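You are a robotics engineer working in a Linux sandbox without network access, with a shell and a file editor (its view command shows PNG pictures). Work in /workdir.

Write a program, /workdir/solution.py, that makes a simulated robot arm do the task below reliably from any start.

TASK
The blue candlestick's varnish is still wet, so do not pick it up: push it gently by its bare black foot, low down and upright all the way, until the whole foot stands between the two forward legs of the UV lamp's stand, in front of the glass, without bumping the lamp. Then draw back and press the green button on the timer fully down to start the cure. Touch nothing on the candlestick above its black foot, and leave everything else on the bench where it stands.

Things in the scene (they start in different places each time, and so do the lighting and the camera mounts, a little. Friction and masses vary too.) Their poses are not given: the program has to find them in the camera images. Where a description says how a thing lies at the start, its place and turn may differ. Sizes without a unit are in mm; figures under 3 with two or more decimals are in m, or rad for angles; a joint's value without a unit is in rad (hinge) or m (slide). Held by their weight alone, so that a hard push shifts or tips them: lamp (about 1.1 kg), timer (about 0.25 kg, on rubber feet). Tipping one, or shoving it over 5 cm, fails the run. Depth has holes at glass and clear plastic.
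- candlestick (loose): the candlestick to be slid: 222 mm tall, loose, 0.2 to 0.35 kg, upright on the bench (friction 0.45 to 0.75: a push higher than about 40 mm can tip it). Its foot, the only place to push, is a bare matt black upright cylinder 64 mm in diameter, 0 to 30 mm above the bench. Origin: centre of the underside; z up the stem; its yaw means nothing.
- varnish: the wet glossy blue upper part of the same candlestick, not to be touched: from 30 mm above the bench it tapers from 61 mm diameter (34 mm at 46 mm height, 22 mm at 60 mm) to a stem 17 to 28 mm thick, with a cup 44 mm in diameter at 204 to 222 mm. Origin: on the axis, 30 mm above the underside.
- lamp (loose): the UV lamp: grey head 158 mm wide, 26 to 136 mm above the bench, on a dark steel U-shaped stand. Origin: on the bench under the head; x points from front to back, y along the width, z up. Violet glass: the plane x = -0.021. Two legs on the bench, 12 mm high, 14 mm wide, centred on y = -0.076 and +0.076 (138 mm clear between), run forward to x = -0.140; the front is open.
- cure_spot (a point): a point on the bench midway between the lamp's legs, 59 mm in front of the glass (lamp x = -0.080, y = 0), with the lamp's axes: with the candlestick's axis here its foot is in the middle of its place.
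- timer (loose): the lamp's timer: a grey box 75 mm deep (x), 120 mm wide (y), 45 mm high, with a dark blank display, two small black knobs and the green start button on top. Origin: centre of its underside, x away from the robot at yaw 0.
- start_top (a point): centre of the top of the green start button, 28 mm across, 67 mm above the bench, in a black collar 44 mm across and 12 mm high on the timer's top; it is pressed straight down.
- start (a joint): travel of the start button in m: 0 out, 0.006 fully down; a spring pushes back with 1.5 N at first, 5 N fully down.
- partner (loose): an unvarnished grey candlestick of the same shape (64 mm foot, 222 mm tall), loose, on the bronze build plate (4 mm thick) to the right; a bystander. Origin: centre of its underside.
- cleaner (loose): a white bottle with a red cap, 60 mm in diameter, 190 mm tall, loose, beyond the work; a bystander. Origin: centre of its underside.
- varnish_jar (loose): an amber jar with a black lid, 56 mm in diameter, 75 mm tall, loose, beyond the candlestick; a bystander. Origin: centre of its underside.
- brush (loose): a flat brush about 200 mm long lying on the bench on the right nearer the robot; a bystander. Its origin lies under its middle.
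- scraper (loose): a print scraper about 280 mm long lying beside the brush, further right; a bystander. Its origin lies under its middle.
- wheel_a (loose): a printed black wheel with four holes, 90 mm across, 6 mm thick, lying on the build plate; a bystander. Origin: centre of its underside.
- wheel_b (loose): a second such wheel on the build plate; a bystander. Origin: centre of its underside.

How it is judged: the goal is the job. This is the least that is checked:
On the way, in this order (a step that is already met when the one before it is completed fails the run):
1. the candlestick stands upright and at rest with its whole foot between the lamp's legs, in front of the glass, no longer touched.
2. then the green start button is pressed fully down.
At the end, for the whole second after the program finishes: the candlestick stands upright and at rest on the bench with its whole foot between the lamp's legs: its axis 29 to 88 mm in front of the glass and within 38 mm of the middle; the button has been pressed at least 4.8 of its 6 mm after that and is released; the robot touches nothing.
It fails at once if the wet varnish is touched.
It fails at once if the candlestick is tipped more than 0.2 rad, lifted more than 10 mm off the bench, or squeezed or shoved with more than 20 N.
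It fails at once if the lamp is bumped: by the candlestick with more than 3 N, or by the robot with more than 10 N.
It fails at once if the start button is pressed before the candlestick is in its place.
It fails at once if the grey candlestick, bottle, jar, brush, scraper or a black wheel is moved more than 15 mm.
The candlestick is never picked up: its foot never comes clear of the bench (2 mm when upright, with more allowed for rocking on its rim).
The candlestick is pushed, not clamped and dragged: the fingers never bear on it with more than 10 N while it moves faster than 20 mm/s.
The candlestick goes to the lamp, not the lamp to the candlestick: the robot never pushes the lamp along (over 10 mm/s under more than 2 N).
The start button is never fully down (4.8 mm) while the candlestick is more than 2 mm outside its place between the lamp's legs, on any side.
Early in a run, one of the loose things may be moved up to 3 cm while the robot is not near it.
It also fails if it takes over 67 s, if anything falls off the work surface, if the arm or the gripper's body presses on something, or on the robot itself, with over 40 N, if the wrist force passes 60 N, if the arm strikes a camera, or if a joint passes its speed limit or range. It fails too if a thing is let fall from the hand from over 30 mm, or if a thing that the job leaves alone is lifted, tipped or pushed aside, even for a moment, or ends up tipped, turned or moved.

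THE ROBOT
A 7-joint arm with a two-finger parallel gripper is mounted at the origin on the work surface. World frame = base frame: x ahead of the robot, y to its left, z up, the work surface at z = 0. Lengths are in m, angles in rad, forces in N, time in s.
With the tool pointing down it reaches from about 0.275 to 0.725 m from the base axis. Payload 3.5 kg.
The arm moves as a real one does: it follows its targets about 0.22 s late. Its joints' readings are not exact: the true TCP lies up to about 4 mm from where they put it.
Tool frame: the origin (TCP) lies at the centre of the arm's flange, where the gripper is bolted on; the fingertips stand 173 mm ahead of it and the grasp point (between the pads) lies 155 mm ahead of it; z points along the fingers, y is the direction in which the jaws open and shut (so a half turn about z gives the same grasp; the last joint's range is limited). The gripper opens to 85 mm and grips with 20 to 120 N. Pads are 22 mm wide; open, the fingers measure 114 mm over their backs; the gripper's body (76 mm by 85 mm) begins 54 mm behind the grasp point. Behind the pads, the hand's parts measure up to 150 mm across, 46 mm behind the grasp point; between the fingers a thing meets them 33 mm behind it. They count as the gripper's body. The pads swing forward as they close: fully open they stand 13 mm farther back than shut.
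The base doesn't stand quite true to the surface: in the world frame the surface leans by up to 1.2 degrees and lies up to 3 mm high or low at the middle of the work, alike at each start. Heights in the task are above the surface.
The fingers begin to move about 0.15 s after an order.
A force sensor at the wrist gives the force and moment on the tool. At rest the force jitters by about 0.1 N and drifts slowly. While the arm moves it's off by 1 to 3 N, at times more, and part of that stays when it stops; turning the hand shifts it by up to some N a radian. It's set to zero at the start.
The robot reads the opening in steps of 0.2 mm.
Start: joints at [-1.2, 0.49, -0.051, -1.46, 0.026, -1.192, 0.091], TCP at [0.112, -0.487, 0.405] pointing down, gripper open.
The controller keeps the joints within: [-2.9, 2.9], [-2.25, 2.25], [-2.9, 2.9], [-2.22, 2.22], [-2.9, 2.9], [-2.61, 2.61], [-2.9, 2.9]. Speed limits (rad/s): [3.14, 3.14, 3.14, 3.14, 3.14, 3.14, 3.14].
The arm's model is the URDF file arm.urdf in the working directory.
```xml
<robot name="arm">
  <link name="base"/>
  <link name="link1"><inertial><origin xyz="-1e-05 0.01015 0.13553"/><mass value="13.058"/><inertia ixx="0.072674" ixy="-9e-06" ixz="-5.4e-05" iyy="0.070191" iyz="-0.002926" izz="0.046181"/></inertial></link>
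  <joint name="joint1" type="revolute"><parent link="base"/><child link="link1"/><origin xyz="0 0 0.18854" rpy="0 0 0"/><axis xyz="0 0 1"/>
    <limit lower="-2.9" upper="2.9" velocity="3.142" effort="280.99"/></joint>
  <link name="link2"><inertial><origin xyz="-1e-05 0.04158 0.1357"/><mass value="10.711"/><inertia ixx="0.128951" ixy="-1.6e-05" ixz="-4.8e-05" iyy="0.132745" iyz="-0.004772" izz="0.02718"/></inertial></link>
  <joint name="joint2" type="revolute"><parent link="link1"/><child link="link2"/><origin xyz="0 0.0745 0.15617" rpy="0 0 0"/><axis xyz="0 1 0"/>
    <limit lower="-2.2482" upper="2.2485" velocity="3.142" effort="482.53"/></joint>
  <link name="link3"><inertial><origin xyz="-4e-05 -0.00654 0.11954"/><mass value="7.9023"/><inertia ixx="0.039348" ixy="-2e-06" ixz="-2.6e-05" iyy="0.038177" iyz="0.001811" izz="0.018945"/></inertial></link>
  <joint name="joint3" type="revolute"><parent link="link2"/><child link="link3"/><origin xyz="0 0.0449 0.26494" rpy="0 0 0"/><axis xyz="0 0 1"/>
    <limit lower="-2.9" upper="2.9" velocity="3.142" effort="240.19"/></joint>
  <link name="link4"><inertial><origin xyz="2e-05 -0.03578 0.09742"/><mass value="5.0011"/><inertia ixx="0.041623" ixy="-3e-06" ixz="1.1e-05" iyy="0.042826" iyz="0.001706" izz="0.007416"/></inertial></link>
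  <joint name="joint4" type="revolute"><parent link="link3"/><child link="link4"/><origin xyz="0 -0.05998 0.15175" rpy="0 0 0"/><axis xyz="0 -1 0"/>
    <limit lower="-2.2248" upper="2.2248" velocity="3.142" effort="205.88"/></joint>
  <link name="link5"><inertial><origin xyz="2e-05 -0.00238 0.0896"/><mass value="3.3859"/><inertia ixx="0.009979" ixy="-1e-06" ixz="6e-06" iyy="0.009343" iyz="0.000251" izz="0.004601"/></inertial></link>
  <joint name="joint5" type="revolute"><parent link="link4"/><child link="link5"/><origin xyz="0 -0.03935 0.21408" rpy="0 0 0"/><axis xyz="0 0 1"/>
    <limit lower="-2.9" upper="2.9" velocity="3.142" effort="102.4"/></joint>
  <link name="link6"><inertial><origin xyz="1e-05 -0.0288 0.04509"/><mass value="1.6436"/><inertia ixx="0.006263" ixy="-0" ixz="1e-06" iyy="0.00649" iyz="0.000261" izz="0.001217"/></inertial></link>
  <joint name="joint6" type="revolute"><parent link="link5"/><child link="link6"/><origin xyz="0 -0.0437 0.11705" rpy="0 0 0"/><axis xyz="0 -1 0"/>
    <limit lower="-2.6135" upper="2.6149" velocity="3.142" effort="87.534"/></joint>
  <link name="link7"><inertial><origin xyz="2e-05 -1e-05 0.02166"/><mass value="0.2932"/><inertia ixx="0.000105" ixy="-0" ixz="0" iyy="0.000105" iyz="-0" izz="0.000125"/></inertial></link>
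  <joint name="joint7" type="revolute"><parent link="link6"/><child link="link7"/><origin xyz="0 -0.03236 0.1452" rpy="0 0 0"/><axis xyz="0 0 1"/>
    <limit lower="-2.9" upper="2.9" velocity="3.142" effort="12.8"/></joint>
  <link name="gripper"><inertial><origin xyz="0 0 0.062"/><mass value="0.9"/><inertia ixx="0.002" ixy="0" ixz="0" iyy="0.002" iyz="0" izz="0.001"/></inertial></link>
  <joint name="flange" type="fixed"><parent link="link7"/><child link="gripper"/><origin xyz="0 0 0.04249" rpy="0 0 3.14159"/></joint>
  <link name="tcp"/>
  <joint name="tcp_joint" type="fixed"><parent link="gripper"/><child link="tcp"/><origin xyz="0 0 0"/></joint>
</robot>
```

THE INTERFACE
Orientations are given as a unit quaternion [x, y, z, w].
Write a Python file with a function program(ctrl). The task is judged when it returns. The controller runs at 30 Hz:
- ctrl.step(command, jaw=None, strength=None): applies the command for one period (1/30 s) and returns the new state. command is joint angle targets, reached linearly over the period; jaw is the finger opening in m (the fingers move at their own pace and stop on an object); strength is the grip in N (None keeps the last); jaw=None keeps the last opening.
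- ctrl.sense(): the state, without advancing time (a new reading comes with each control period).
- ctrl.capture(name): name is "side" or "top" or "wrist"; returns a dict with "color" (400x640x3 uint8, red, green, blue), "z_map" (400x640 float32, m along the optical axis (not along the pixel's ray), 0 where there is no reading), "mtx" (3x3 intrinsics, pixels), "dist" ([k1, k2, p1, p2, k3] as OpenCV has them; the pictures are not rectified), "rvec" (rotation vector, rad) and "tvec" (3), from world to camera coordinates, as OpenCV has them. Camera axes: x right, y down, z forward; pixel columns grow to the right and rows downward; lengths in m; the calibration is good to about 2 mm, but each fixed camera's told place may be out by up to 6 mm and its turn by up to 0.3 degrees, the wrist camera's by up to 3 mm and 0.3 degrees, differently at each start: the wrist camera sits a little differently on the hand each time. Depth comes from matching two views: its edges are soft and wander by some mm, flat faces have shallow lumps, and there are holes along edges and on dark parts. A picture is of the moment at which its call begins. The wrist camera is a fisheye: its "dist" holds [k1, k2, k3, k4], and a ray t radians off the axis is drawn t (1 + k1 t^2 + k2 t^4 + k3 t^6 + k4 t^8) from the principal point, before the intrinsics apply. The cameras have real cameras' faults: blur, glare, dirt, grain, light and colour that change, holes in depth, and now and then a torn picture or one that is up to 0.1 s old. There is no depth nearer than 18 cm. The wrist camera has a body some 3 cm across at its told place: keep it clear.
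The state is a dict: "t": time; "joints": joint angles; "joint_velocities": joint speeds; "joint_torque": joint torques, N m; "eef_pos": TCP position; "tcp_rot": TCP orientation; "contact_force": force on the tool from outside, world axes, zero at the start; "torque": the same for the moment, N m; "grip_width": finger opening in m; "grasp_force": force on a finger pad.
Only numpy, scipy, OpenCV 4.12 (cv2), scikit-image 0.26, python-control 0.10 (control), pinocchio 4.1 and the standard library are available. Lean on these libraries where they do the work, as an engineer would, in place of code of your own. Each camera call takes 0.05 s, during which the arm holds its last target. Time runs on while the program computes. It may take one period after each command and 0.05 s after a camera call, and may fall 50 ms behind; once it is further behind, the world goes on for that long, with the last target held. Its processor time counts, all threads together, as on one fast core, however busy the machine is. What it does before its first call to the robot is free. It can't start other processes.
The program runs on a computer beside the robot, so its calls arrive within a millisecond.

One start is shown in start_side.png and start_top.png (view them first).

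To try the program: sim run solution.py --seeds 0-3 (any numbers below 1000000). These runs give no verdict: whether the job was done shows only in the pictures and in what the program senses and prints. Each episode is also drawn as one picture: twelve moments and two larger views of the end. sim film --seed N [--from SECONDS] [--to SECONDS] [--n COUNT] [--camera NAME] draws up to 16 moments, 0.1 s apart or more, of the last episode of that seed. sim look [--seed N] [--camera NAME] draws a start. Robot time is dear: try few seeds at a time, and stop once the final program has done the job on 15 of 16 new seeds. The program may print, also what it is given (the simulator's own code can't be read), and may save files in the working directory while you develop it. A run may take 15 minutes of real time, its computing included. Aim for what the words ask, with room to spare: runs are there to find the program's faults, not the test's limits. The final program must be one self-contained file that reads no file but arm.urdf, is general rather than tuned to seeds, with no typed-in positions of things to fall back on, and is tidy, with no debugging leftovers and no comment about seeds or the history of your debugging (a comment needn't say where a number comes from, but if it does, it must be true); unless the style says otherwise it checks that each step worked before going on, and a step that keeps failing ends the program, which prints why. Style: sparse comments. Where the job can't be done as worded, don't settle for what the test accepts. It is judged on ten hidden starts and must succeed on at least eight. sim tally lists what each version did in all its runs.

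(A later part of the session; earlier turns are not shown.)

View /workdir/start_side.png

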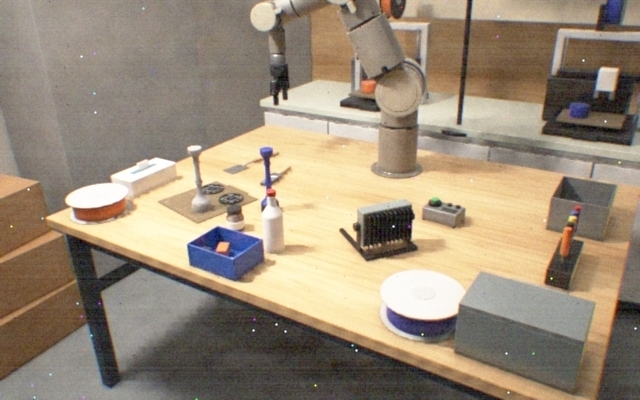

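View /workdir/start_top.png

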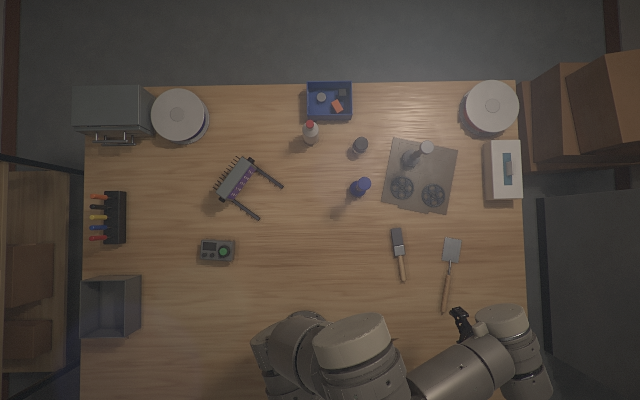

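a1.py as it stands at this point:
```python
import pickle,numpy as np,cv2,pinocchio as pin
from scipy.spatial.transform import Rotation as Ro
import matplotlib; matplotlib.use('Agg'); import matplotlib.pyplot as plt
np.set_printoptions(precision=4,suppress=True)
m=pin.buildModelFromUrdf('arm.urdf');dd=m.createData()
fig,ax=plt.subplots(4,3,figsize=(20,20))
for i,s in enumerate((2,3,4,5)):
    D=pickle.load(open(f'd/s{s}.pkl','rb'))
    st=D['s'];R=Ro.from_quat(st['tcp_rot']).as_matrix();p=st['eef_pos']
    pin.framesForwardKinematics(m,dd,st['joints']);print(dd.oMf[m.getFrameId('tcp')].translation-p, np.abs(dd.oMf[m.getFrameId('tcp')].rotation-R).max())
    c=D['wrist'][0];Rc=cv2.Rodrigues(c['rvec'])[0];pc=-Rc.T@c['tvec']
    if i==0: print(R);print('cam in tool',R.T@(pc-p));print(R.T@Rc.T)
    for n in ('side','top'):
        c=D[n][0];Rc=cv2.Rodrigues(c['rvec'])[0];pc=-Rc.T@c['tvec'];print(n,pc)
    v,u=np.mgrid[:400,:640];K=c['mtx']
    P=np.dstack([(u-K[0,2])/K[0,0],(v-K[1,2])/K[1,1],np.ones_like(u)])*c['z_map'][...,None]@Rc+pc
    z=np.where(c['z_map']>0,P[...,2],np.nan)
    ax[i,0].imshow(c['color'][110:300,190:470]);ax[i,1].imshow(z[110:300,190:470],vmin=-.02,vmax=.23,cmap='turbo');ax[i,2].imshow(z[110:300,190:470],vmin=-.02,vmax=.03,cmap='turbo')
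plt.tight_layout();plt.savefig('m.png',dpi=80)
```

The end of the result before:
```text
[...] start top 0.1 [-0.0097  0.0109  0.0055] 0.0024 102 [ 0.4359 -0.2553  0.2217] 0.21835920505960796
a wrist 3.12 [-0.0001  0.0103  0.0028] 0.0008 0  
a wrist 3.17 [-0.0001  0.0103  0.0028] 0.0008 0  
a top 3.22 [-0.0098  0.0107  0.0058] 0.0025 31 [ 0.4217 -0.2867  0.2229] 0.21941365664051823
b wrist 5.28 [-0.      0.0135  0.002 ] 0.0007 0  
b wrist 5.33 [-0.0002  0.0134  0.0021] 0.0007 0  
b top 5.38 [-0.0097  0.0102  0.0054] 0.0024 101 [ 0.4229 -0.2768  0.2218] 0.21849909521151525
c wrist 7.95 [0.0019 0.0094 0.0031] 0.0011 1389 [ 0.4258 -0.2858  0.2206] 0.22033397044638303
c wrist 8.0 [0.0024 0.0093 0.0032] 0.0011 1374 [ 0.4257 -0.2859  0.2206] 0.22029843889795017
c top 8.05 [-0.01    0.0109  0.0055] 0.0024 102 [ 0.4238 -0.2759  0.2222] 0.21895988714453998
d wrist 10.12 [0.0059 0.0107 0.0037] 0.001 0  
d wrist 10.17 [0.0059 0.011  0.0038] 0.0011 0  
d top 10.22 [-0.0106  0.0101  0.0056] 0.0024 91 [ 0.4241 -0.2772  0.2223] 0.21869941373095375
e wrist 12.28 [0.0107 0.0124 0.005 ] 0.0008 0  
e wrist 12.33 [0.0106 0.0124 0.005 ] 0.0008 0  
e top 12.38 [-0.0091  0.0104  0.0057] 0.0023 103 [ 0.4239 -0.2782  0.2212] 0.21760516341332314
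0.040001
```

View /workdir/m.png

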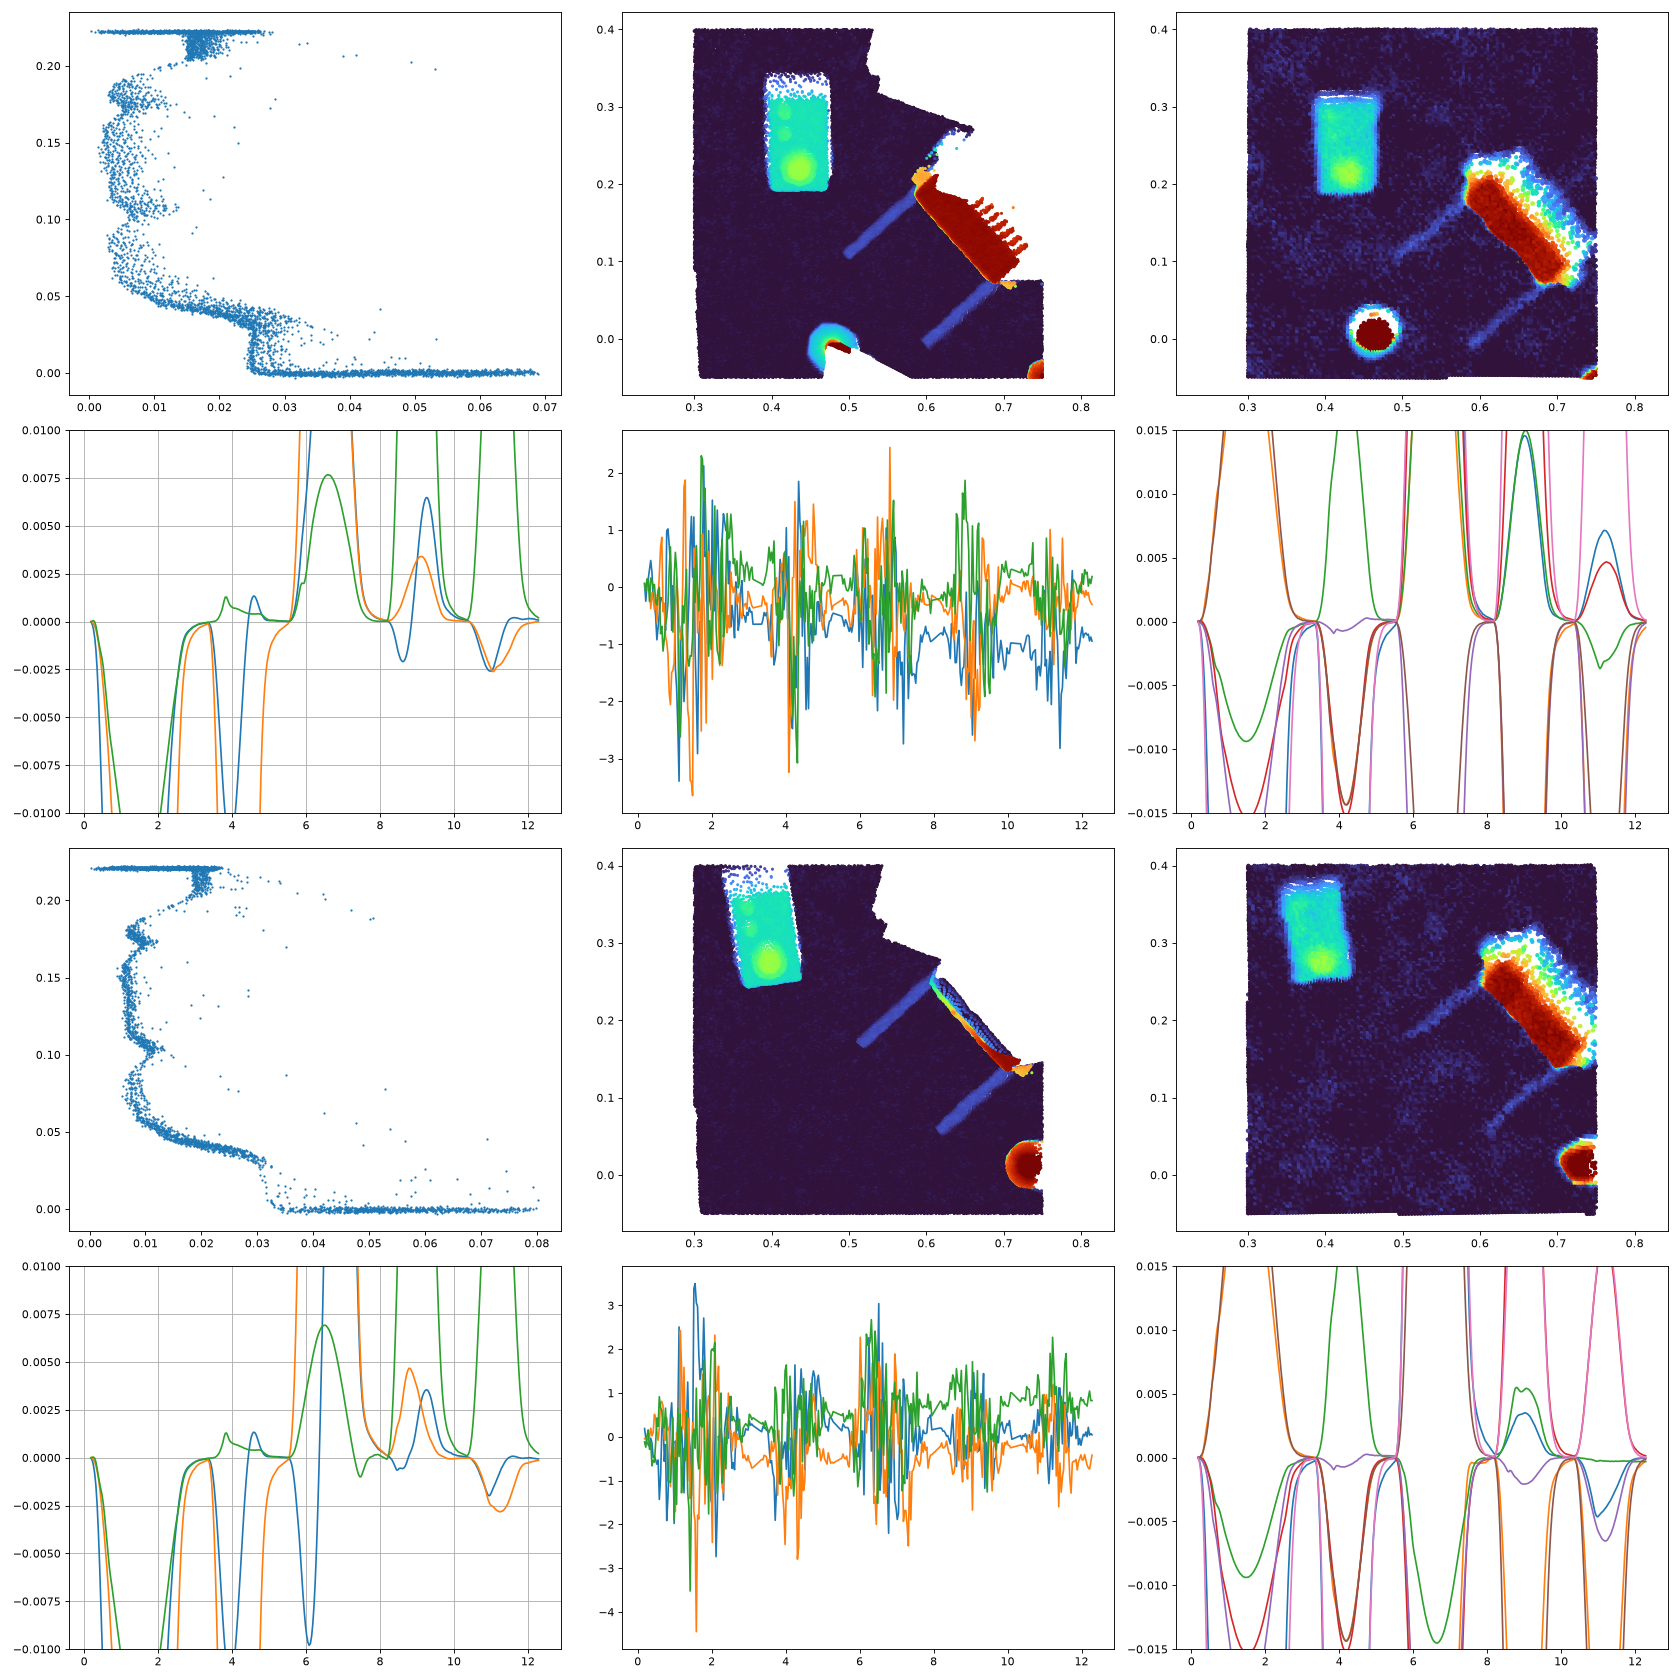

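```bash
cd /workdir; cat > solution.py <<'E'
"""Slide the wet candlestick under the UV lamp, then start the timer.

The hand leans back from the stem and cradles the foot between its part-open
fingertips. A hand pose is (x, y, height above the bench, heading, lean) of the
point midway between the fingertips; a lamp pose is (x, y, yaw).
"""
import itertools

import cv2
import numpy as np
import pinocchio as pin
from scipy import ndimage, optimize

RATE = 30
JOINT_LIMIT = np.array([2.9, 2.25, 2.9, 2.22, 2.9, 2.61, 2.9])

FOOT_RADIUS = 0.032
CURE_SPOT = np.array([-0.080, 0.0])
GLASS_X, LEG_END_X, LEG_Y = -0.021, -0.140, 0.076
BUTTON_TOP, BUTTON_TRAVEL = 0.067, 0.006

CRADLE_JAW = 0.040
TIP_LENGTH, SHUT_TIP_LENGTH = 0.170, 0.173
PAD_HALF = 0.011
WRIST_LENGTH = TIP_LENGTH + 0.188
LEAN = np.radians(25)
CRADLE_BACK = np.sqrt(FOOT_RADIUS**2 - (CRADLE_JAW / 2) ** 2) + PAD_HALF * np.cos(LEAN)
TOUCH_HEIGHT = PAD_HALF * np.sin(LEAN)
PUSH_HEIGHT = TOUCH_HEIGHT + 0.007
STANDOFF = 0.010
TRAVEL_HEIGHT = 0.29
PUSH_SPEED, PUSH_TURN_RATE, PUSH_FORCE_LIMIT = 0.045, 0.45, 8.0

CELL = 0.003
MAP_ORIGIN, MAP_SHAPE = np.array([0.0, -0.75]), (320, 460)
LEVELS = (0.0, 0.03, 0.09)
# Discs covering the hand: (up the tool from the tips, back, left, radius, level it must clear).
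HAND = [(up, 0, side * left, radius, level) for side in (-1, 1) for up, left, radius, level in
        [(0, 0.025, 0.012, 0), (0.018, 0.026, 0.012, 0), (0.045, 0.033, 0.022, 1),
         (0.07, 0.05, 0.028, 1), (0.10, 0.045, 0.03, 1)]]
HAND += [(0.10, 0, 0, 0.05, 1), (0.15, 0, 0, 0.05, 1), (0.139, 0.066, 0.022, 0.03, 1),
         (0.20, 0, 0, 0.06, 2), (0.26, 0, 0, 0.06, 2)]


class Failure(Exception):
    """A step did not work."""


def unit(angle):
    return np.stack([np.cos(angle), np.sin(angle)], axis=-1)


def bearing(v):
    return np.arctan2(v[..., 1], v[..., 0])


def norm(v):
    return np.linalg.norm(v, axis=-1)


def wrap(angle):
    return (angle + np.pi) % (2 * np.pi) - np.pi


def to_lamp(lamp, xy):
    return (xy - lamp[:2]) @ unit(lamp[2] + np.array([0, np.pi / 2])).T


def from_lamp(lamp, xy):
    return lamp[:2] + xy @ unit(lamp[2] + np.array([0, np.pi / 2]))


def cells(xy):
    ij = np.clip(((xy - MAP_ORIGIN) / CELL).astype(int), 0, np.array(MAP_SHAPE) - 1)
    return ij[..., 0], ij[..., 1]


def cell_centres(i, j):
    return MAP_ORIGIN + (np.stack([i, j], axis=-1) + 0.5) * CELL


def raster(xy):
    grid = np.zeros(MAP_SHAPE, np.uint8)
    grid[cells(xy)] = 1
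    return grid


def clusters(xy):
    """Index arrays of the connected groups among the points."""
    labels = cv2.connectedComponents(cv2.dilate(raster(xy), np.ones((3, 3))))[1][cells(xy)]
    return [np.flatnonzero(labels == k) for k in np.unique(labels)]


def fit_bench(points, tolerance):
    """The bench as z = a x + b y + c, not counting flat things that lie on it."""
    reach = norm(points[:, :2])
    points = points[(reach > 0.25) & (reach < 0.75) & (points[:, 0] > 0.2) & (abs(points[:, 2]) < 0.035)]
    if len(points) < 300:
        raise Failure("the bench is not in view")
    design = np.c_[points[:, :2], np.ones(len(points))]
    keep = np.ones(len(points), bool)
    for scale in (6, 3, 2, 1.5, 1, 1, 1, 1):
        plane = np.linalg.lstsq(design[keep], points[keep, 2], rcond=None)[0]
        error = points[:, 2] - design @ plane
        keep = (error < scale * tolerance) & (error > -2 * scale * tolerance)
    return plane


def pixel_rays(shot, fisheye):
    """Each pixel's ray, scaled to unit depth."""
    v, u = np.indices(shot["z_map"].shape)
    pixels = np.stack([u, v], axis=-1).reshape(-1, 1, 2).astype(np.float32)
    undistort = cv2.fisheye.undistortPoints if fisheye else cv2.undistortPoints
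    xy = undistort(pixels, np.array(shot["mtx"], float), np.array(shot["dist"], float)).reshape(*u.shape, 2)
    return np.dstack([xy, np.ones(u.shape)]).astype(np.float32)


class View:
    """Three pictures merged into per-pixel bench coordinates xy, height h and colour shares."""

    def __init__(self, shots, rays, tolerance):
        def median(key):
            a, b, c = (shot[key] for shot in shots)
            return np.maximum(np.minimum(a, b), np.minimum(np.maximum(a, b), c))

        depth, colour = median("z_map"), median("color").astype(np.float32) + 1
        rotation = cv2.Rodrigues(np.array(shots[-1]["rvec"], float))[0]
        points = (rays * depth[..., None] - np.ravel(shots[-1]["tvec"])) @ rotation
        self.valid = (depth > 0) & (norm(rays) < 3)
        step = cv2.morphologyEx(depth, cv2.MORPH_GRADIENT, np.ones((3, 3)))
        self.solid = self.valid & (step < 0.03 * depth)
        self.plane = fit_bench(points[::4, ::4][self.solid[::4, ::4]], tolerance)
        self.h = points[..., 2] - points[..., :2] @ self.plane[:2] - self.plane[2]
        self.xy = points[..., :2] + self.h[..., None] * self.plane[:2]
        self.share = colour / colour.sum(axis=-1, keepdims=True)
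        reach = norm(self.xy)
        self.in_work = self.valid & (self.xy[..., 0] > 0.2) & (reach > 0.25) & (reach < 0.85)

    def band(self, low, high):
        return self.in_work & (self.h > low) & (self.h < high)


def find_blue_cup(view):
    mask = view.band(0.205, 0.24)
    xy, share = view.xy[mask], view.share[mask]
    best, bluest = None, 0.37
    for group in clusters(xy):
        if len(group) < 40:
            continue
        centre, size, _ = cv2.minAreaRect(xy[group].astype(np.float32))
        blue = np.median(share[group, 2])
        if min(size) > 0.028 and max(size) < 0.065 and blue > bluest:
            best, bluest = xy[group].mean(axis=0), blue
    return best


def fit_candlestick(view, guess):
    """The axis that best fits the turned profile to a close view, or None."""
    stem = view.xy[view.band(0.045, 0.23) & view.solid]
    stem = stem[norm(stem - guess) < 0.06]
    if len(stem) < 60:
        return None
    axis = np.median(stem, axis=0)
    heights = [0.0, 0.030, 0.046, 0.060, 0.12, 0.16, 0.204, 0.222]
    radii = [FOOT_RADIUS, FOOT_RADIUS, 0.017, 0.011, 0.0085, 0.0085, 0.022, 0.022]
    mask = view.band(0.008, 0.06) | view.band(0.12, 0.16) | view.band(0.207, 0.217)
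    xy, radius = view.xy[mask], np.interp(view.h[mask], heights, radii)
    for gate in (0.02, 0.008):
        near = abs(norm(xy - axis) - radius) < gate
        if near.sum() < 100:
            return None
        fit = optimize.least_squares(lambda c: norm(xy[near] - c) - radius[near], axis,
                                     loss="cauchy", f_scale=0.002, x_scale=0.01)
        axis = fit.x
    return axis if np.median(abs(fit.fun)) < 0.003 else None


def find_lamp(view):
    """The head gives a first pose, the legs refine it; None unless both are plainly seen."""
    tops = view.xy[view.band(0.124, 0.148)]
    low = view.band(-0.015, 0.025)
    floor_xy, floor_h = view.xy[low], view.h[low]
    best, best_height = None, 0.006
    for group in clusters(tops):
        if len(group) < 250:
            continue
        head = tops[group]
        centre = head.mean(axis=0)
        along = np.linalg.svd(head - centre, full_matrices=False)[2][0]
        if not 0.135 < np.ptp(np.percentile(head @ along, [1, 99])) < 0.18:
            continue
        for turn in (-np.pi / 2, np.pi / 2):
            lamp = np.r_[centre, wrap(bearing(along) + turn)]
            local = to_lamp(lamp, floor_xy)
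            near = (abs(local[:, 0] + 0.088) < 0.045) & (abs(abs(local[:, 1]) - LEG_Y) < 0.035)
            if near.sum() < 400:
                continue
            xy, h = floor_xy[near], floor_h[near]

            def misfit(p):
                y = to_lamp(np.r_[centre, p[1]], xy)[:, 1] - p[0]
                return p[2] * np.exp(-0.5 * ((abs(y) - LEG_Y) / 0.007) ** 2) + p[3] - h

            side, yaw, height, _ = optimize.least_squares(
                misfit, [0, lamp[2], 0.01, 0], x_scale=[0.01, 0.1, 0.01, 0.01], max_nfev=30).x
            if height > best_height and abs(side) < 0.015 and abs(yaw - lamp[2]) < 0.2:
                lamp[2] = yaw
                front = np.percentile(to_lamp(lamp, head)[:, 0], 2)
                best, best_height = np.r_[from_lamp(lamp, np.array([front - GLASS_X, side])), yaw], height
    return best


def find_button(view, guess=None):
    """The centre of the green patch at the button's height, or None."""
    mask = view.band(BUTTON_TOP - 0.015, BUTTON_TOP + 0.015) & (norm(view.xy) < 0.75)
    if guess is not None:
        mask &= norm(view.xy - guess) < 0.08
    green = view.share[..., 1] - np.maximum(view.share[..., 0], view.share[..., 2])
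    score = cv2.blur(np.where(mask, green, 0), (5, 5))
    peak = np.unravel_index(score.argmax(), score.shape)
    if score[peak] < 0.01:
        return None
    cap = mask & (green > 0.4 * score[peak]) & (norm(view.xy - view.xy[peak]) < 0.032)
    cap &= view.h > np.percentile(view.h[cap], 90) - 0.006
    return view.xy[cap].mean(axis=0)


def close_obstacles(view, candle):
    """Rows of (x, y, h) for whatever stands around the candlestick, down to the thin build plate."""
    away = norm(view.xy - candle)
    h = cv2.medianBlur(np.where(view.valid, view.h, 0).astype(np.float32), 5)
    plate = cv2.morphologyEx(((h > 0.0027) & (away < 0.2)).astype(np.uint8), cv2.MORPH_OPEN, np.ones((15, 15)))
    raised = cv2.morphologyEx((h > 0.007).astype(np.uint8), cv2.MORPH_OPEN, np.ones((3, 3)))
    mask = ((plate > 0) & (h < 0.007) & (away > 0.045)) | ((raised > 0) & (view.h > 0.005) & (away > 0.04))
    mask &= view.solid & (away < 0.35) & (view.h < 0.25)
    return np.c_[view.xy[mask], view.h[mask]]


def clearance_maps(obstacles, lamp):
    """For each level, the distance from every cell to the nearest thing that rises above it."""
    x, y = np.moveaxis(to_lamp(lamp, cell_centres(*np.indices(MAP_SHAPE))), -1, 0)
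    head = (x > GLASS_X) & (x < 0.06) & (abs(y) < 0.1)
    legs = (x > LEG_END_X - 0.006) & (x < 0) & (abs(abs(y) - LEG_Y) < 0.013)
    maps = []
    for level in LEVELS:
        taken = (raster(obstacles[obstacles[:, 2] > level, :2]) > 0) | head | (legs & (level == 0))
        maps.append(CELL * cv2.distanceTransform((~taken).astype(np.uint8), cv2.DIST_L2, cv2.DIST_MASK_PRECISE))
    return maps


def candidate_pushes(candle, lamp, maps):
    """Bezier paths of the candlestick's axis as rows of (x, y, hand heading), best first."""
    goal = from_lamp(lamp, CURE_SPOT)
    span, direct = norm(goal - candle), bearing(goal - candle)
    leave, lead, arrive, tail, skew = np.array(list(itertools.product(
        np.radians(np.arange(-100, 101, 10)), (0.07, 0.2, 0.4), np.radians([-24, -12, 0, 12, 24]),
        (0.25, 0.5), np.radians([-18, 0, 18])))).T
    p1 = candle + (lead * span)[:, None] * unit(direct + leave)
    p2 = goal - (tail * span)[:, None] * unit(lamp[2] + arrive)
    p1, p2, t = p1[:, None], p2[:, None], np.linspace(0, 1, 36)[:, None] ** 1.4
    xy = (1 - t) ** 3 * candle + 3 * (1 - t) ** 2 * t * p1 + 3 * (1 - t) * t**2 * p2 + t**3 * goal
    tangent = (1 - t) ** 2 * (p1 - candle) + 2 * (1 - t) * t * (p2 - p1) + t**2 * (goal - p2)
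    heading = np.unwrap(direct + wrap(bearing(tangent) - direct)) + skew[:, None] * (1 - t.T)

    # The hand is also checked where it lands, short of the foot.
    ahead = unit(np.c_[heading[:, :1], heading])
    left = ahead[..., ::-1] * [-1, 1]
    tips = np.concatenate([xy[:, :1] - STANDOFF * ahead[:, :1], xy], axis=1) - CRADLE_BACK * ahead
    gaps = [np.inf] * len(LEVELS)
    for up, back, side, radius, level in HAND:
        centre = tips - (up * np.sin(LEAN) + back) * ahead + side * left
        gaps[level] = np.minimum(gaps[level], maps[level][cells(centre)].min(axis=1) - radius)
    pad_gap, body_gap = gaps[0], np.minimum(gaps[1], gaps[2])
    foot = maps[0][cells(xy)] - FOOT_RADIUS
    foot_gap, start_gap = foot.min(axis=1), foot[0, 0]
    wrist = norm(tips - WRIST_LENGTH * np.sin(LEAN) * ahead)
    turn = abs(np.diff(heading))

    def shortfall(gap, wanted):
        return np.maximum(0, 1 - gap / wanted) ** 2

    cost = (norm(np.diff(xy, axis=1)).sum(axis=1) + 0.06 * turn.sum(axis=1) + 0.15 * abs(skew) + 0.1 * abs(arrive)
            + shortfall(pad_gap, 0.022) + shortfall(body_gap, 0.04) + shortfall(foot_gap, 0.028)
            + shortfall(foot, 0.028).mean(axis=1) + 0.2 * shortfall(wrist.min(axis=1) - 0.26, 0.04))
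    allowed = ((pad_gap > 0.002) & (body_gap > 0.008) & (foot_gap > min(0.008, start_gap - CELL))
               & (turn.max(axis=1) < 0.35) & (wrist.min(axis=1) > 0.26) & (wrist.max(axis=1) < 0.67))
    order = np.flatnonzero(allowed)[np.argsort(cost[allowed])]
    return np.dstack([xy, heading])[order]


def behind(candle, heading, gap, height):
    """The leaning hand's pose, gap short of cradling a foot that stands at candle."""
    return np.r_[candle - (CRADLE_BACK + gap) * unit(heading), height, heading, LEAN]


def hover(candle, heading):
    return behind(candle, heading, 0.025, TRAVEL_HEIGHT)


def cradling(path):
    return np.array([behind(row[:2], row[2], 0, PUSH_HEIGHT) for row in path])


class Arm:
    def __init__(self):
        self.model = pin.buildModelFromUrdf("arm.urdf")
        self.data = self.model.createData()
        self.tcp = self.model.getFrameId("tcp")

    def attach(self, ctrl, bench):
        self.ctrl, self.bench, self.jaw = ctrl, bench.copy(), CRADLE_JAW
        self.q = np.array(ctrl.sense()["joints"])
        self.pose = self.measured_pose()

    def flange(self, q):
        pin.framesForwardKinematics(self.model, self.data, q)
        return self.data.oMf[self.tcp]

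    def measured_pose(self):
        flange = self.flange(np.array(self.ctrl.sense()["joints"]))
        _, left, fingers = flange.rotation.T
        tip = flange.translation + TIP_LENGTH * fingers
        heading = wrap(bearing(left) - np.pi / 2)
        return np.r_[tip[:2], tip[2] - self.bench @ [*tip[:2], 1], heading, np.arcsin(fingers[:2] @ unit(heading))]

    def solve(self, pose, q, iterations):
        """Joints for the pose, easing the elbow towards an open posture; None if out of reach."""
        x, y, height, heading, lean = pose
        rotation = pin.rpy.rpyToMatrix(0, np.pi - lean, heading)
        position = np.array([x, y, height + self.bench @ [x, y, 1]]) - TIP_LENGTH * rotation[:, 2]
        for _ in range(iterations):
            now = self.flange(q)
            error = np.r_[position - now.translation, pin.log3(rotation @ now.rotation.T)]
            jacobian = pin.computeFrameJacobian(self.model, self.data, q, self.tcp, pin.LOCAL_WORLD_ALIGNED)
            inverse = jacobian.T @ np.linalg.inv(jacobian @ jacobian.T + 1e-5 * np.eye(6))
            ease = -0.02 * (q / JOINT_LIMIT) ** 7
            ease[2] -= 0.01 * (q[2] + 0.45)
            step = inverse @ error + ease - inverse @ (jacobian @ ease)
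            q = np.clip(q + step / max(1, abs(step).max() / 0.2), 0.03 - JOINT_LIMIT, JOINT_LIMIT - 0.03)
        return q if norm(position - self.flange(q).translation) < 0.001 else None

    def can_reach(self, poses):
        q = self.q
        for i, pose in enumerate(poses):
            q = self.solve(pose, q, 30 if i < 2 else 8)
            if q is None:
                return False
        return True

    def command(self, pose):
        q = self.solve(pose, self.q, 3)
        if q is None or abs(q - self.q).max() * RATE > 2.6:
            raise Failure("the arm cannot follow the path")
        self.q, self.pose = q, np.array(pose)
        return np.array(self.ctrl.step(q, jaw=self.jaw, strength=20)["contact_force"])

    def hold(self, seconds):
        """Keep still; returns the force felt at the end."""
        forces = [self.ctrl.step(self.q, jaw=self.jaw)["contact_force"] for _ in range(round(seconds * RATE))]
        return np.mean(forces[-4:], axis=0)

    def follow(self, poses, speed, turn_rate=0.9, ramp=0.5, force_limit=15.0):
        """Run through the poses with a soft start and stop; False if a force cut it short."""
        poses = np.vstack([self.pose, poses])
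        steps = np.diff(poses, axis=0)
        times = np.r_[0, np.cumsum(np.maximum(norm(steps[:, :3]) / speed, norm(steps[:, 3:]) / turn_rate) + 1e-6)]
        pad = round(ramp * RATE / 2)
        clock = np.arange(-pad, times[-1] * RATE + pad + 1) / RATE
        track = np.stack([np.interp(clock, times, column) for column in poses.T], axis=1)
        track = ndimage.gaussian_filter1d(track, pad / 2, axis=0, mode="nearest", radius=pad)
        forces = [np.array(self.ctrl.sense()["contact_force"])] * 5
        for pose in track:
            forces.append(self.command(pose))
            if norm(np.median(forces[-5:], axis=0) - forces[0]) > force_limit:
                self.command(self.pose + 0.3 * (self.measured_pose() - self.pose))
                return False
        return True

    def move(self, pose, speed=0.25, settle=0.0):
        if not self.follow([pose], speed):
            raise Failure("the hand met something on its way")
        if settle:
            self.hold(settle)

    def move_to_height(self, height, speed=0.25, settle=0.0):
        self.move(np.r_[self.pose[:2], height, self.pose[3:]], speed, settle)

    def feel_down(self, force, lowest, speed):
        """Sink until the fingertips meet that force; returns their height, or None."""
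        rest = self.hold(0.4)[2]
        felt = [0.0]
        while self.pose[2] > lowest:
            felt.append(self.command(self.pose - [0, 0, speed / RATE, 0, 0])[2] - rest)
            if min(felt[-2:]) > force:
                return self.measured_pose()[2]
        return None


class Job:
    def __init__(self, ctrl):
        self.arm = Arm()
        self.ctrl, self.rays = ctrl, {}
        self.top_offset = np.zeros(2)
        self.candle = self.lamp_in_top = self.button_in_top = None
        self.tall, self.close = np.zeros((0, 3)), np.zeros((0, 3))

    @property
    def lamp(self):
        return self.lamp_in_top + np.r_[self.top_offset, 0]

    def view(self, name):
        shots = [self.ctrl.capture(name) for _ in range(3)]
        if name not in self.rays:
            self.rays[name] = pixel_rays(shots[0], name == "wrist")
        return View(shots, self.rays[name], 0.0012 if name == "wrist" else 0.006)

    def look_from_top(self):
        """Update the lamp; returns the view and the blue cup as this camera places it."""
        view = self.view("top")
        lamp = find_lamp(view)
        if lamp is not None:
            self.lamp_in_top = lamp
        return view, find_blue_cup(view)

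    def note_tall_things(self, view, candle):
        mask = view.band(0.04, 0.24) & view.solid & (norm(view.xy - candle) > 0.06)
        mask &= norm(view.xy - self.lamp_in_top[:2]) > 0.13
        self.tall = np.vstack([self.tall, np.c_[view.xy[mask], view.h[mask]]])

    def survey(self):
        for _ in range(5):
            view, self.candle = self.look_from_top()
            self.button_in_top = find_button(view)
            missing = [name for name, thing in (("blue candlestick", self.candle), ("lamp", self.lamp_in_top),
                                                ("start button", self.button_in_top)) if thing is None]
            if not missing:
                self.note_tall_things(view, self.candle)
                self.arm.attach(self.ctrl, view.plane)
                return
        raise Failure("cannot find the " + " or the ".join(missing))

    def look_from_wrist(self, guess):
        for _ in range(3):
            view = self.view("wrist")
            candle = fit_candlestick(view, guess)
            if candle is not None:
                self.candle = candle
                return view
        raise Failure("the candlestick is not seen standing where it should be")

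    def inspect(self, heading):
        """Hover behind the candlestick and measure it, the lamp and what stands around them."""
        self.arm.move(hover(self.candle, heading), settle=0.6)
        top, cup = self.look_from_top()
        view = self.look_from_wrist(self.candle if cup is None else cup + self.top_offset)
        if cup is not None and norm(self.candle - cup) < 0.02:
            self.top_offset = self.candle - cup
        self.note_tall_things(top, self.candle - self.top_offset)
        self.close = np.vstack([self.close[norm(self.close[:, :2] - self.candle) > 0.04],
                                close_obstacles(view, self.candle)])

    def in_place(self):
        x, y = abs(to_lamp(self.lamp, self.candle) - CURE_SPOT)
        return x < 0.018 and y < 0.025

    def plan(self):
        maps = clearance_maps(np.vstack([self.tall + np.r_[self.top_offset, 0], self.close]), self.lamp)
        for path in candidate_pushes(self.candle, self.lamp, maps)[:40]:
            if self.arm.can_reach([hover(self.candle, path[0, 2]), *cradling(path),
                                   hover(path[-1, :2], path[-1, 2])]):
                return path
        raise Failure("there is no clear way to push the candlestick to the lamp")

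    def land(self, heading):
        """Set the fingertips down behind the foot; False if things have moved since the plan."""
        arm, candle, lamp = self.arm, self.candle, self.lamp
        arm.move(behind(candle, heading, 0.03, 0.13), 0.18, settle=0.6)
        view = self.look_from_wrist(candle)
        self.look_from_top()
        if norm(self.candle - candle) > 0.008 or norm(self.lamp[:2] - lamp[:2]) > 0.008:
            return False
        arm.bench[2] += (view.plane - arm.bench) @ [*self.candle, 1]
        arm.pose = arm.measured_pose()
        arm.move(behind(self.candle, heading, STANDOFF, 0.05), 0.15)
        arm.move_to_height(TOUCH_HEIGHT + 0.007, 0.07)
        touch = arm.feel_down(3.5, TOUCH_HEIGHT - 0.009, 0.006)
        if touch is None:
            raise Failure("the fingertips did not find the bench")
        arm.bench[2] += touch - TOUCH_HEIGHT
        arm.pose[2] -= touch - TOUCH_HEIGHT
        arm.follow([behind(self.candle, heading, STANDOFF, PUSH_HEIGHT)], 0.05, ramp=0.15, force_limit=np.inf)
        arm.hold(0.4)
        return True

    def push(self, path):
        """Push along the path, pausing before the lamp's legs to check that all is as planned."""
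        arm, lamp = self.arm, self.lamp
        path[:, :2] += np.linspace(1, 0, len(path))[:, None] * (self.candle - path[0, :2])
        poses = cradling(path)
        gate = max(1, np.argmax(to_lamp(lamp, path[:, :2])[:, 0] > LEG_END_X - 0.06))
        if not (arm.follow(poses[:1], 0.02, force_limit=PUSH_FORCE_LIMIT)
                and arm.follow(poses[:gate], PUSH_SPEED, PUSH_TURN_RATE, 0.9, PUSH_FORCE_LIMIT)):
            return "it resisted"
        arm.hold(0.4)
        cup = self.look_from_top()[1]
        if cup is not None and norm(cup + self.top_offset - path[gate - 1, :2]) > 0.018:
            return "it slipped off the fingers"
        if norm(self.lamp[:2] - lamp[:2]) > 0.01:
            return "the lamp has moved"
        if not arm.follow(poses[gate:], 0.75 * PUSH_SPEED, PUSH_TURN_RATE, 0.9, PUSH_FORCE_LIMIT):
            return "it resisted"
        return None

    def draw_back(self):
        arm = self.arm
        arm.hold(0.3)
        heading = arm.pose[3]
        self.candle = arm.pose[:2] + CRADLE_BACK * unit(heading)
        self.close = self.close[:0]
        arm.move(behind(self.candle, heading, STANDOFF, PUSH_HEIGHT), 0.04)
        arm.move(behind(self.candle, heading, 0.025, 0.06), 0.12)
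        self.inspect(heading)

    def place_candlestick(self):
        self.inspect(bearing(self.candle) + np.radians(75))
        for _ in range(4):
            self.inspect(self.plan()[0, 2])
            path = self.plan()
            self.arm.move(hover(self.candle, path[0, 2]))
            if not self.land(path[0, 2]):
                print("something has moved: looking again")
                self.arm.move_to_height(TRAVEL_HEIGHT)
                self.close = self.close[:0]
                self.inspect(path[0, 2])
                continue
            trouble = self.push(path)
            if trouble:
                print("push stopped:", trouble)
            self.draw_back()
            if self.in_place():
                return
        raise Failure("the candlestick is still not between the lamp's legs")

    def press_button(self):
        arm = self.arm
        button = self.button_in_top + self.top_offset
        heading = bearing(button) + np.radians(45)
        top = BUTTON_TOP + SHUT_TIP_LENGTH - TIP_LENGTH
        arm.jaw = 0.0
        arm.move([*button, TRAVEL_HEIGHT, heading, 0])
        for _ in range(3):
            arm.move([*button, top + 0.11, heading, 0], settle=0.6)
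            seen = find_button(self.view("wrist"), button)
            if seen is None:
                continue
            button = seen
            arm.move([*button, top + 0.04, heading, 0], 0.15)
            arm.move_to_height(top + 0.005, 0.08)
            stop = arm.feel_down(9.0, top - BUTTON_TRAVEL - 0.008, 0.006)
            arm.follow([[*button, top + 0.04, heading, 0]], 0.08, ramp=0.3, force_limit=np.inf)
            if stop is not None and abs(top - BUTTON_TRAVEL - stop) < 0.0035:
                arm.move_to_height(top + 0.09, settle=0.3)
                return
        raise Failure("the start button could not be pressed fully down")


def program(ctrl):
    job = Job(ctrl)
    try:
        job.survey()
        job.place_candlestick()
        job.press_button()
        print("done: the candlestick is under the lamp and the timer is started")
    except Failure as reason:
        print("stopped:", reason)
E
cat > t1.py <<'E'
import pickle,time,numpy as np,solution as S,kin
np.set_printoptions(precision=4,suppress=True,linewidth=150)
import pinocchio as pin
print(abs(kin.rot(.7,.4)-pin.rpy.rpyToMatrix(0,np.pi-.4,.7)).max())
for s in (2,3,4,5):
    D=pickle.load(open(f'd/s{s}.pkl','rb'));t=time.time();r=S.pixel_rays(D['top'][0],0);t1=time.time();v=S.View(D['top'],r,.006);t2=time.time()
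    print(s,v.plane,S.find_blue_cup(v),S.find_lamp(v),S.find_button(v),np.array([t1-t,t2-t1,time.time()-t2]))
for f,g in(('w11',[.47,-.02]),('w15',[.425,-.28])):
    log,_=pickle.load(open(f'd/{f}.pkl','rb'))
    for tag in['start']+list('abcde'):
        sh=[l[3] for l in log if l[0]==tag and l[1]=='top'];v=S.View((sh*3)[:3],S.pixel_rays(sh[0],0),.006)
        print(f,tag,'top',v.plane,S.find_blue_cup(v),S.find_lamp(v),S.find_button(v))
        if tag=='start':continue
        sh=[l[3] for l in log if l[0]==tag and l[1]=='wrist'];v=S.View((sh*3)[:3],S.pixel_rays(sh[0],1),.0012)
        print(f,tag,'   wrist',v.plane,S.fit_candlestick(v,np.array(g)),S.find_button(v))
        if tag=='b':
            m=v.band(.007,.016)&v.solid;L=L0;p=S.to_lamp(L,v.xy[m]);
            for sg in(1,-1):
                k=(abs(p[:,1]-sg*.076)<.025)&(p[:,0]<-.04)&(p[:,0]>-.17);print('  leg',np.percentile(p[k,0],.5),np.polyfit(p[k,0]+.08,p[k,1],1))
        if tag=='a':
            sh=[l[3] for l in log if l[0]=='start'];L0=S.find_lamp(S.View(sh,S.pixel_rays(sh[0],0),.006))
E
python3 t1.py
```

```text
1.1102230246251565e-16
2 [-0.0057  0.0101  0.0024] [ 0.5822 -0.0924] [0.6904 0.1303 0.736 ] [0.4213 0.2293] [0.1403 0.167  0.0468]
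3 [-0.0077  0.0062  0.0063] [ 0.3932 -0.2189] [0.5608 0.1997 1.0379] [0.3383 0.2745] [0.0558 0.0833 0.0517]
4 [-0.0091  0.0096  0.0005] [ 0.4969 -0.0807] [0.6424 0.2082 0.6987] [0.3733 0.2872] [0.0263 0.0389 0.0541]
5 [-0.0087  0.0108  0.    ] [ 0.5862 -0.2377] [0.6751 0.2008 0.9156] [0.3708 0.2712] [0.0283 0.0753 0.0438]
w11 start top [-0.0115  0.0086  0.0073] [0.462  0.0036] [0.6433 0.1371 0.7077] [0.4279 0.2132]
w11 a top [-0.0122  0.0091  0.0074] None [0.6436 0.1358 0.6916] [0.4273 0.2128]
w11 a    wrist [-0.0079  0.0102  0.0019] [ 0.4763 -0.011 ] None
w11 b top [-0.0131  0.0083  0.0077] [ 0.4662 -0.019 ] [0.6389 0.1385 0.7481] None
w11 b    wrist [-0.007   0.0121  0.0012] [ 0.4775 -0.0091] [0.4353 0.2197]
  leg -0.13008876920219037 [0.0307 0.0747]
  leg -0.12773079008026028 [ 0.0257 -0.0769]
w11 c top [-0.0126  0.0086  0.0076] [ 0.4673 -0.0173] [0.6416 0.1369 0.7263] [0.4284 0.2133]
w11 c    wrist [-0.0072  0.0093  0.0024] [ 0.4772 -0.0109] [0.4335 0.2177]
w11 d top [-0.0114  0.0088  0.0071] [ 0.467  -0.0153] [0.6427 0.1361 0.7   ] [0.4269 0.2126]
w11 d    wrist [-0.0077  0.0107  0.003 ] [ 0.4768 -0.0102] [0.4322 0.2151]
w11 e top [-0.0116  0.0084  0.0072] [ 0.4677 -0.0185] [0.6431 0.1379 0.7093] [0.4297 0.2114]
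w11 e    wrist [-0.0087  0.0111  0.0037] None None
w15 start top [-0.0103  0.0123  0.0105] [ 0.4334 -0.2522] [0.6596 0.2089 0.7382] [0.3914 0.2763]
w15 a top [-0.0089  0.0121  0.0098] None [0.6598 0.209  0.7441] [0.3919 0.2754]
w15 a    wrist [-0.0007  0.0112  0.0028] [ 0.4293 -0.2797] [0.3891 0.2684]
w15 b top [-0.0118  0.013   0.0111] [ 0.4205 -0.2745] [0.656  0.2094 0.7761] None
w15 b    wrist [0.0001 0.0137 0.0016] None [0.3979 0.2742]
  leg -0.13314833801624026 [0.0039 0.0677]
  leg -0.1337400217366506 [ 0.0067 -0.0822]
w15 c top [-0.01    0.0129  0.0103] [ 0.4215 -0.2734] [0.6615 0.2088 0.732 ] [0.393  0.2754]
w15 c    wrist [-0.0015  0.0106  0.0032] [ 0.4267 -0.2815] None
w15 d top [-0.0109  0.0121  0.0107] [ 0.4217 -0.2741] [0.6609 0.2068 0.7265] [0.3922 0.2765]
w15 d    wrist [-0.0015  0.0109  0.0033] [ 0.426  -0.2813] None
w15 e top [-0.0118  0.0114  0.0112] [ 0.4211 -0.2757] [0.6599 0.209  0.7449] [0.3916 0.2756]
w15 e    wrist [-0.001   0.0118  0.0032] None None
```

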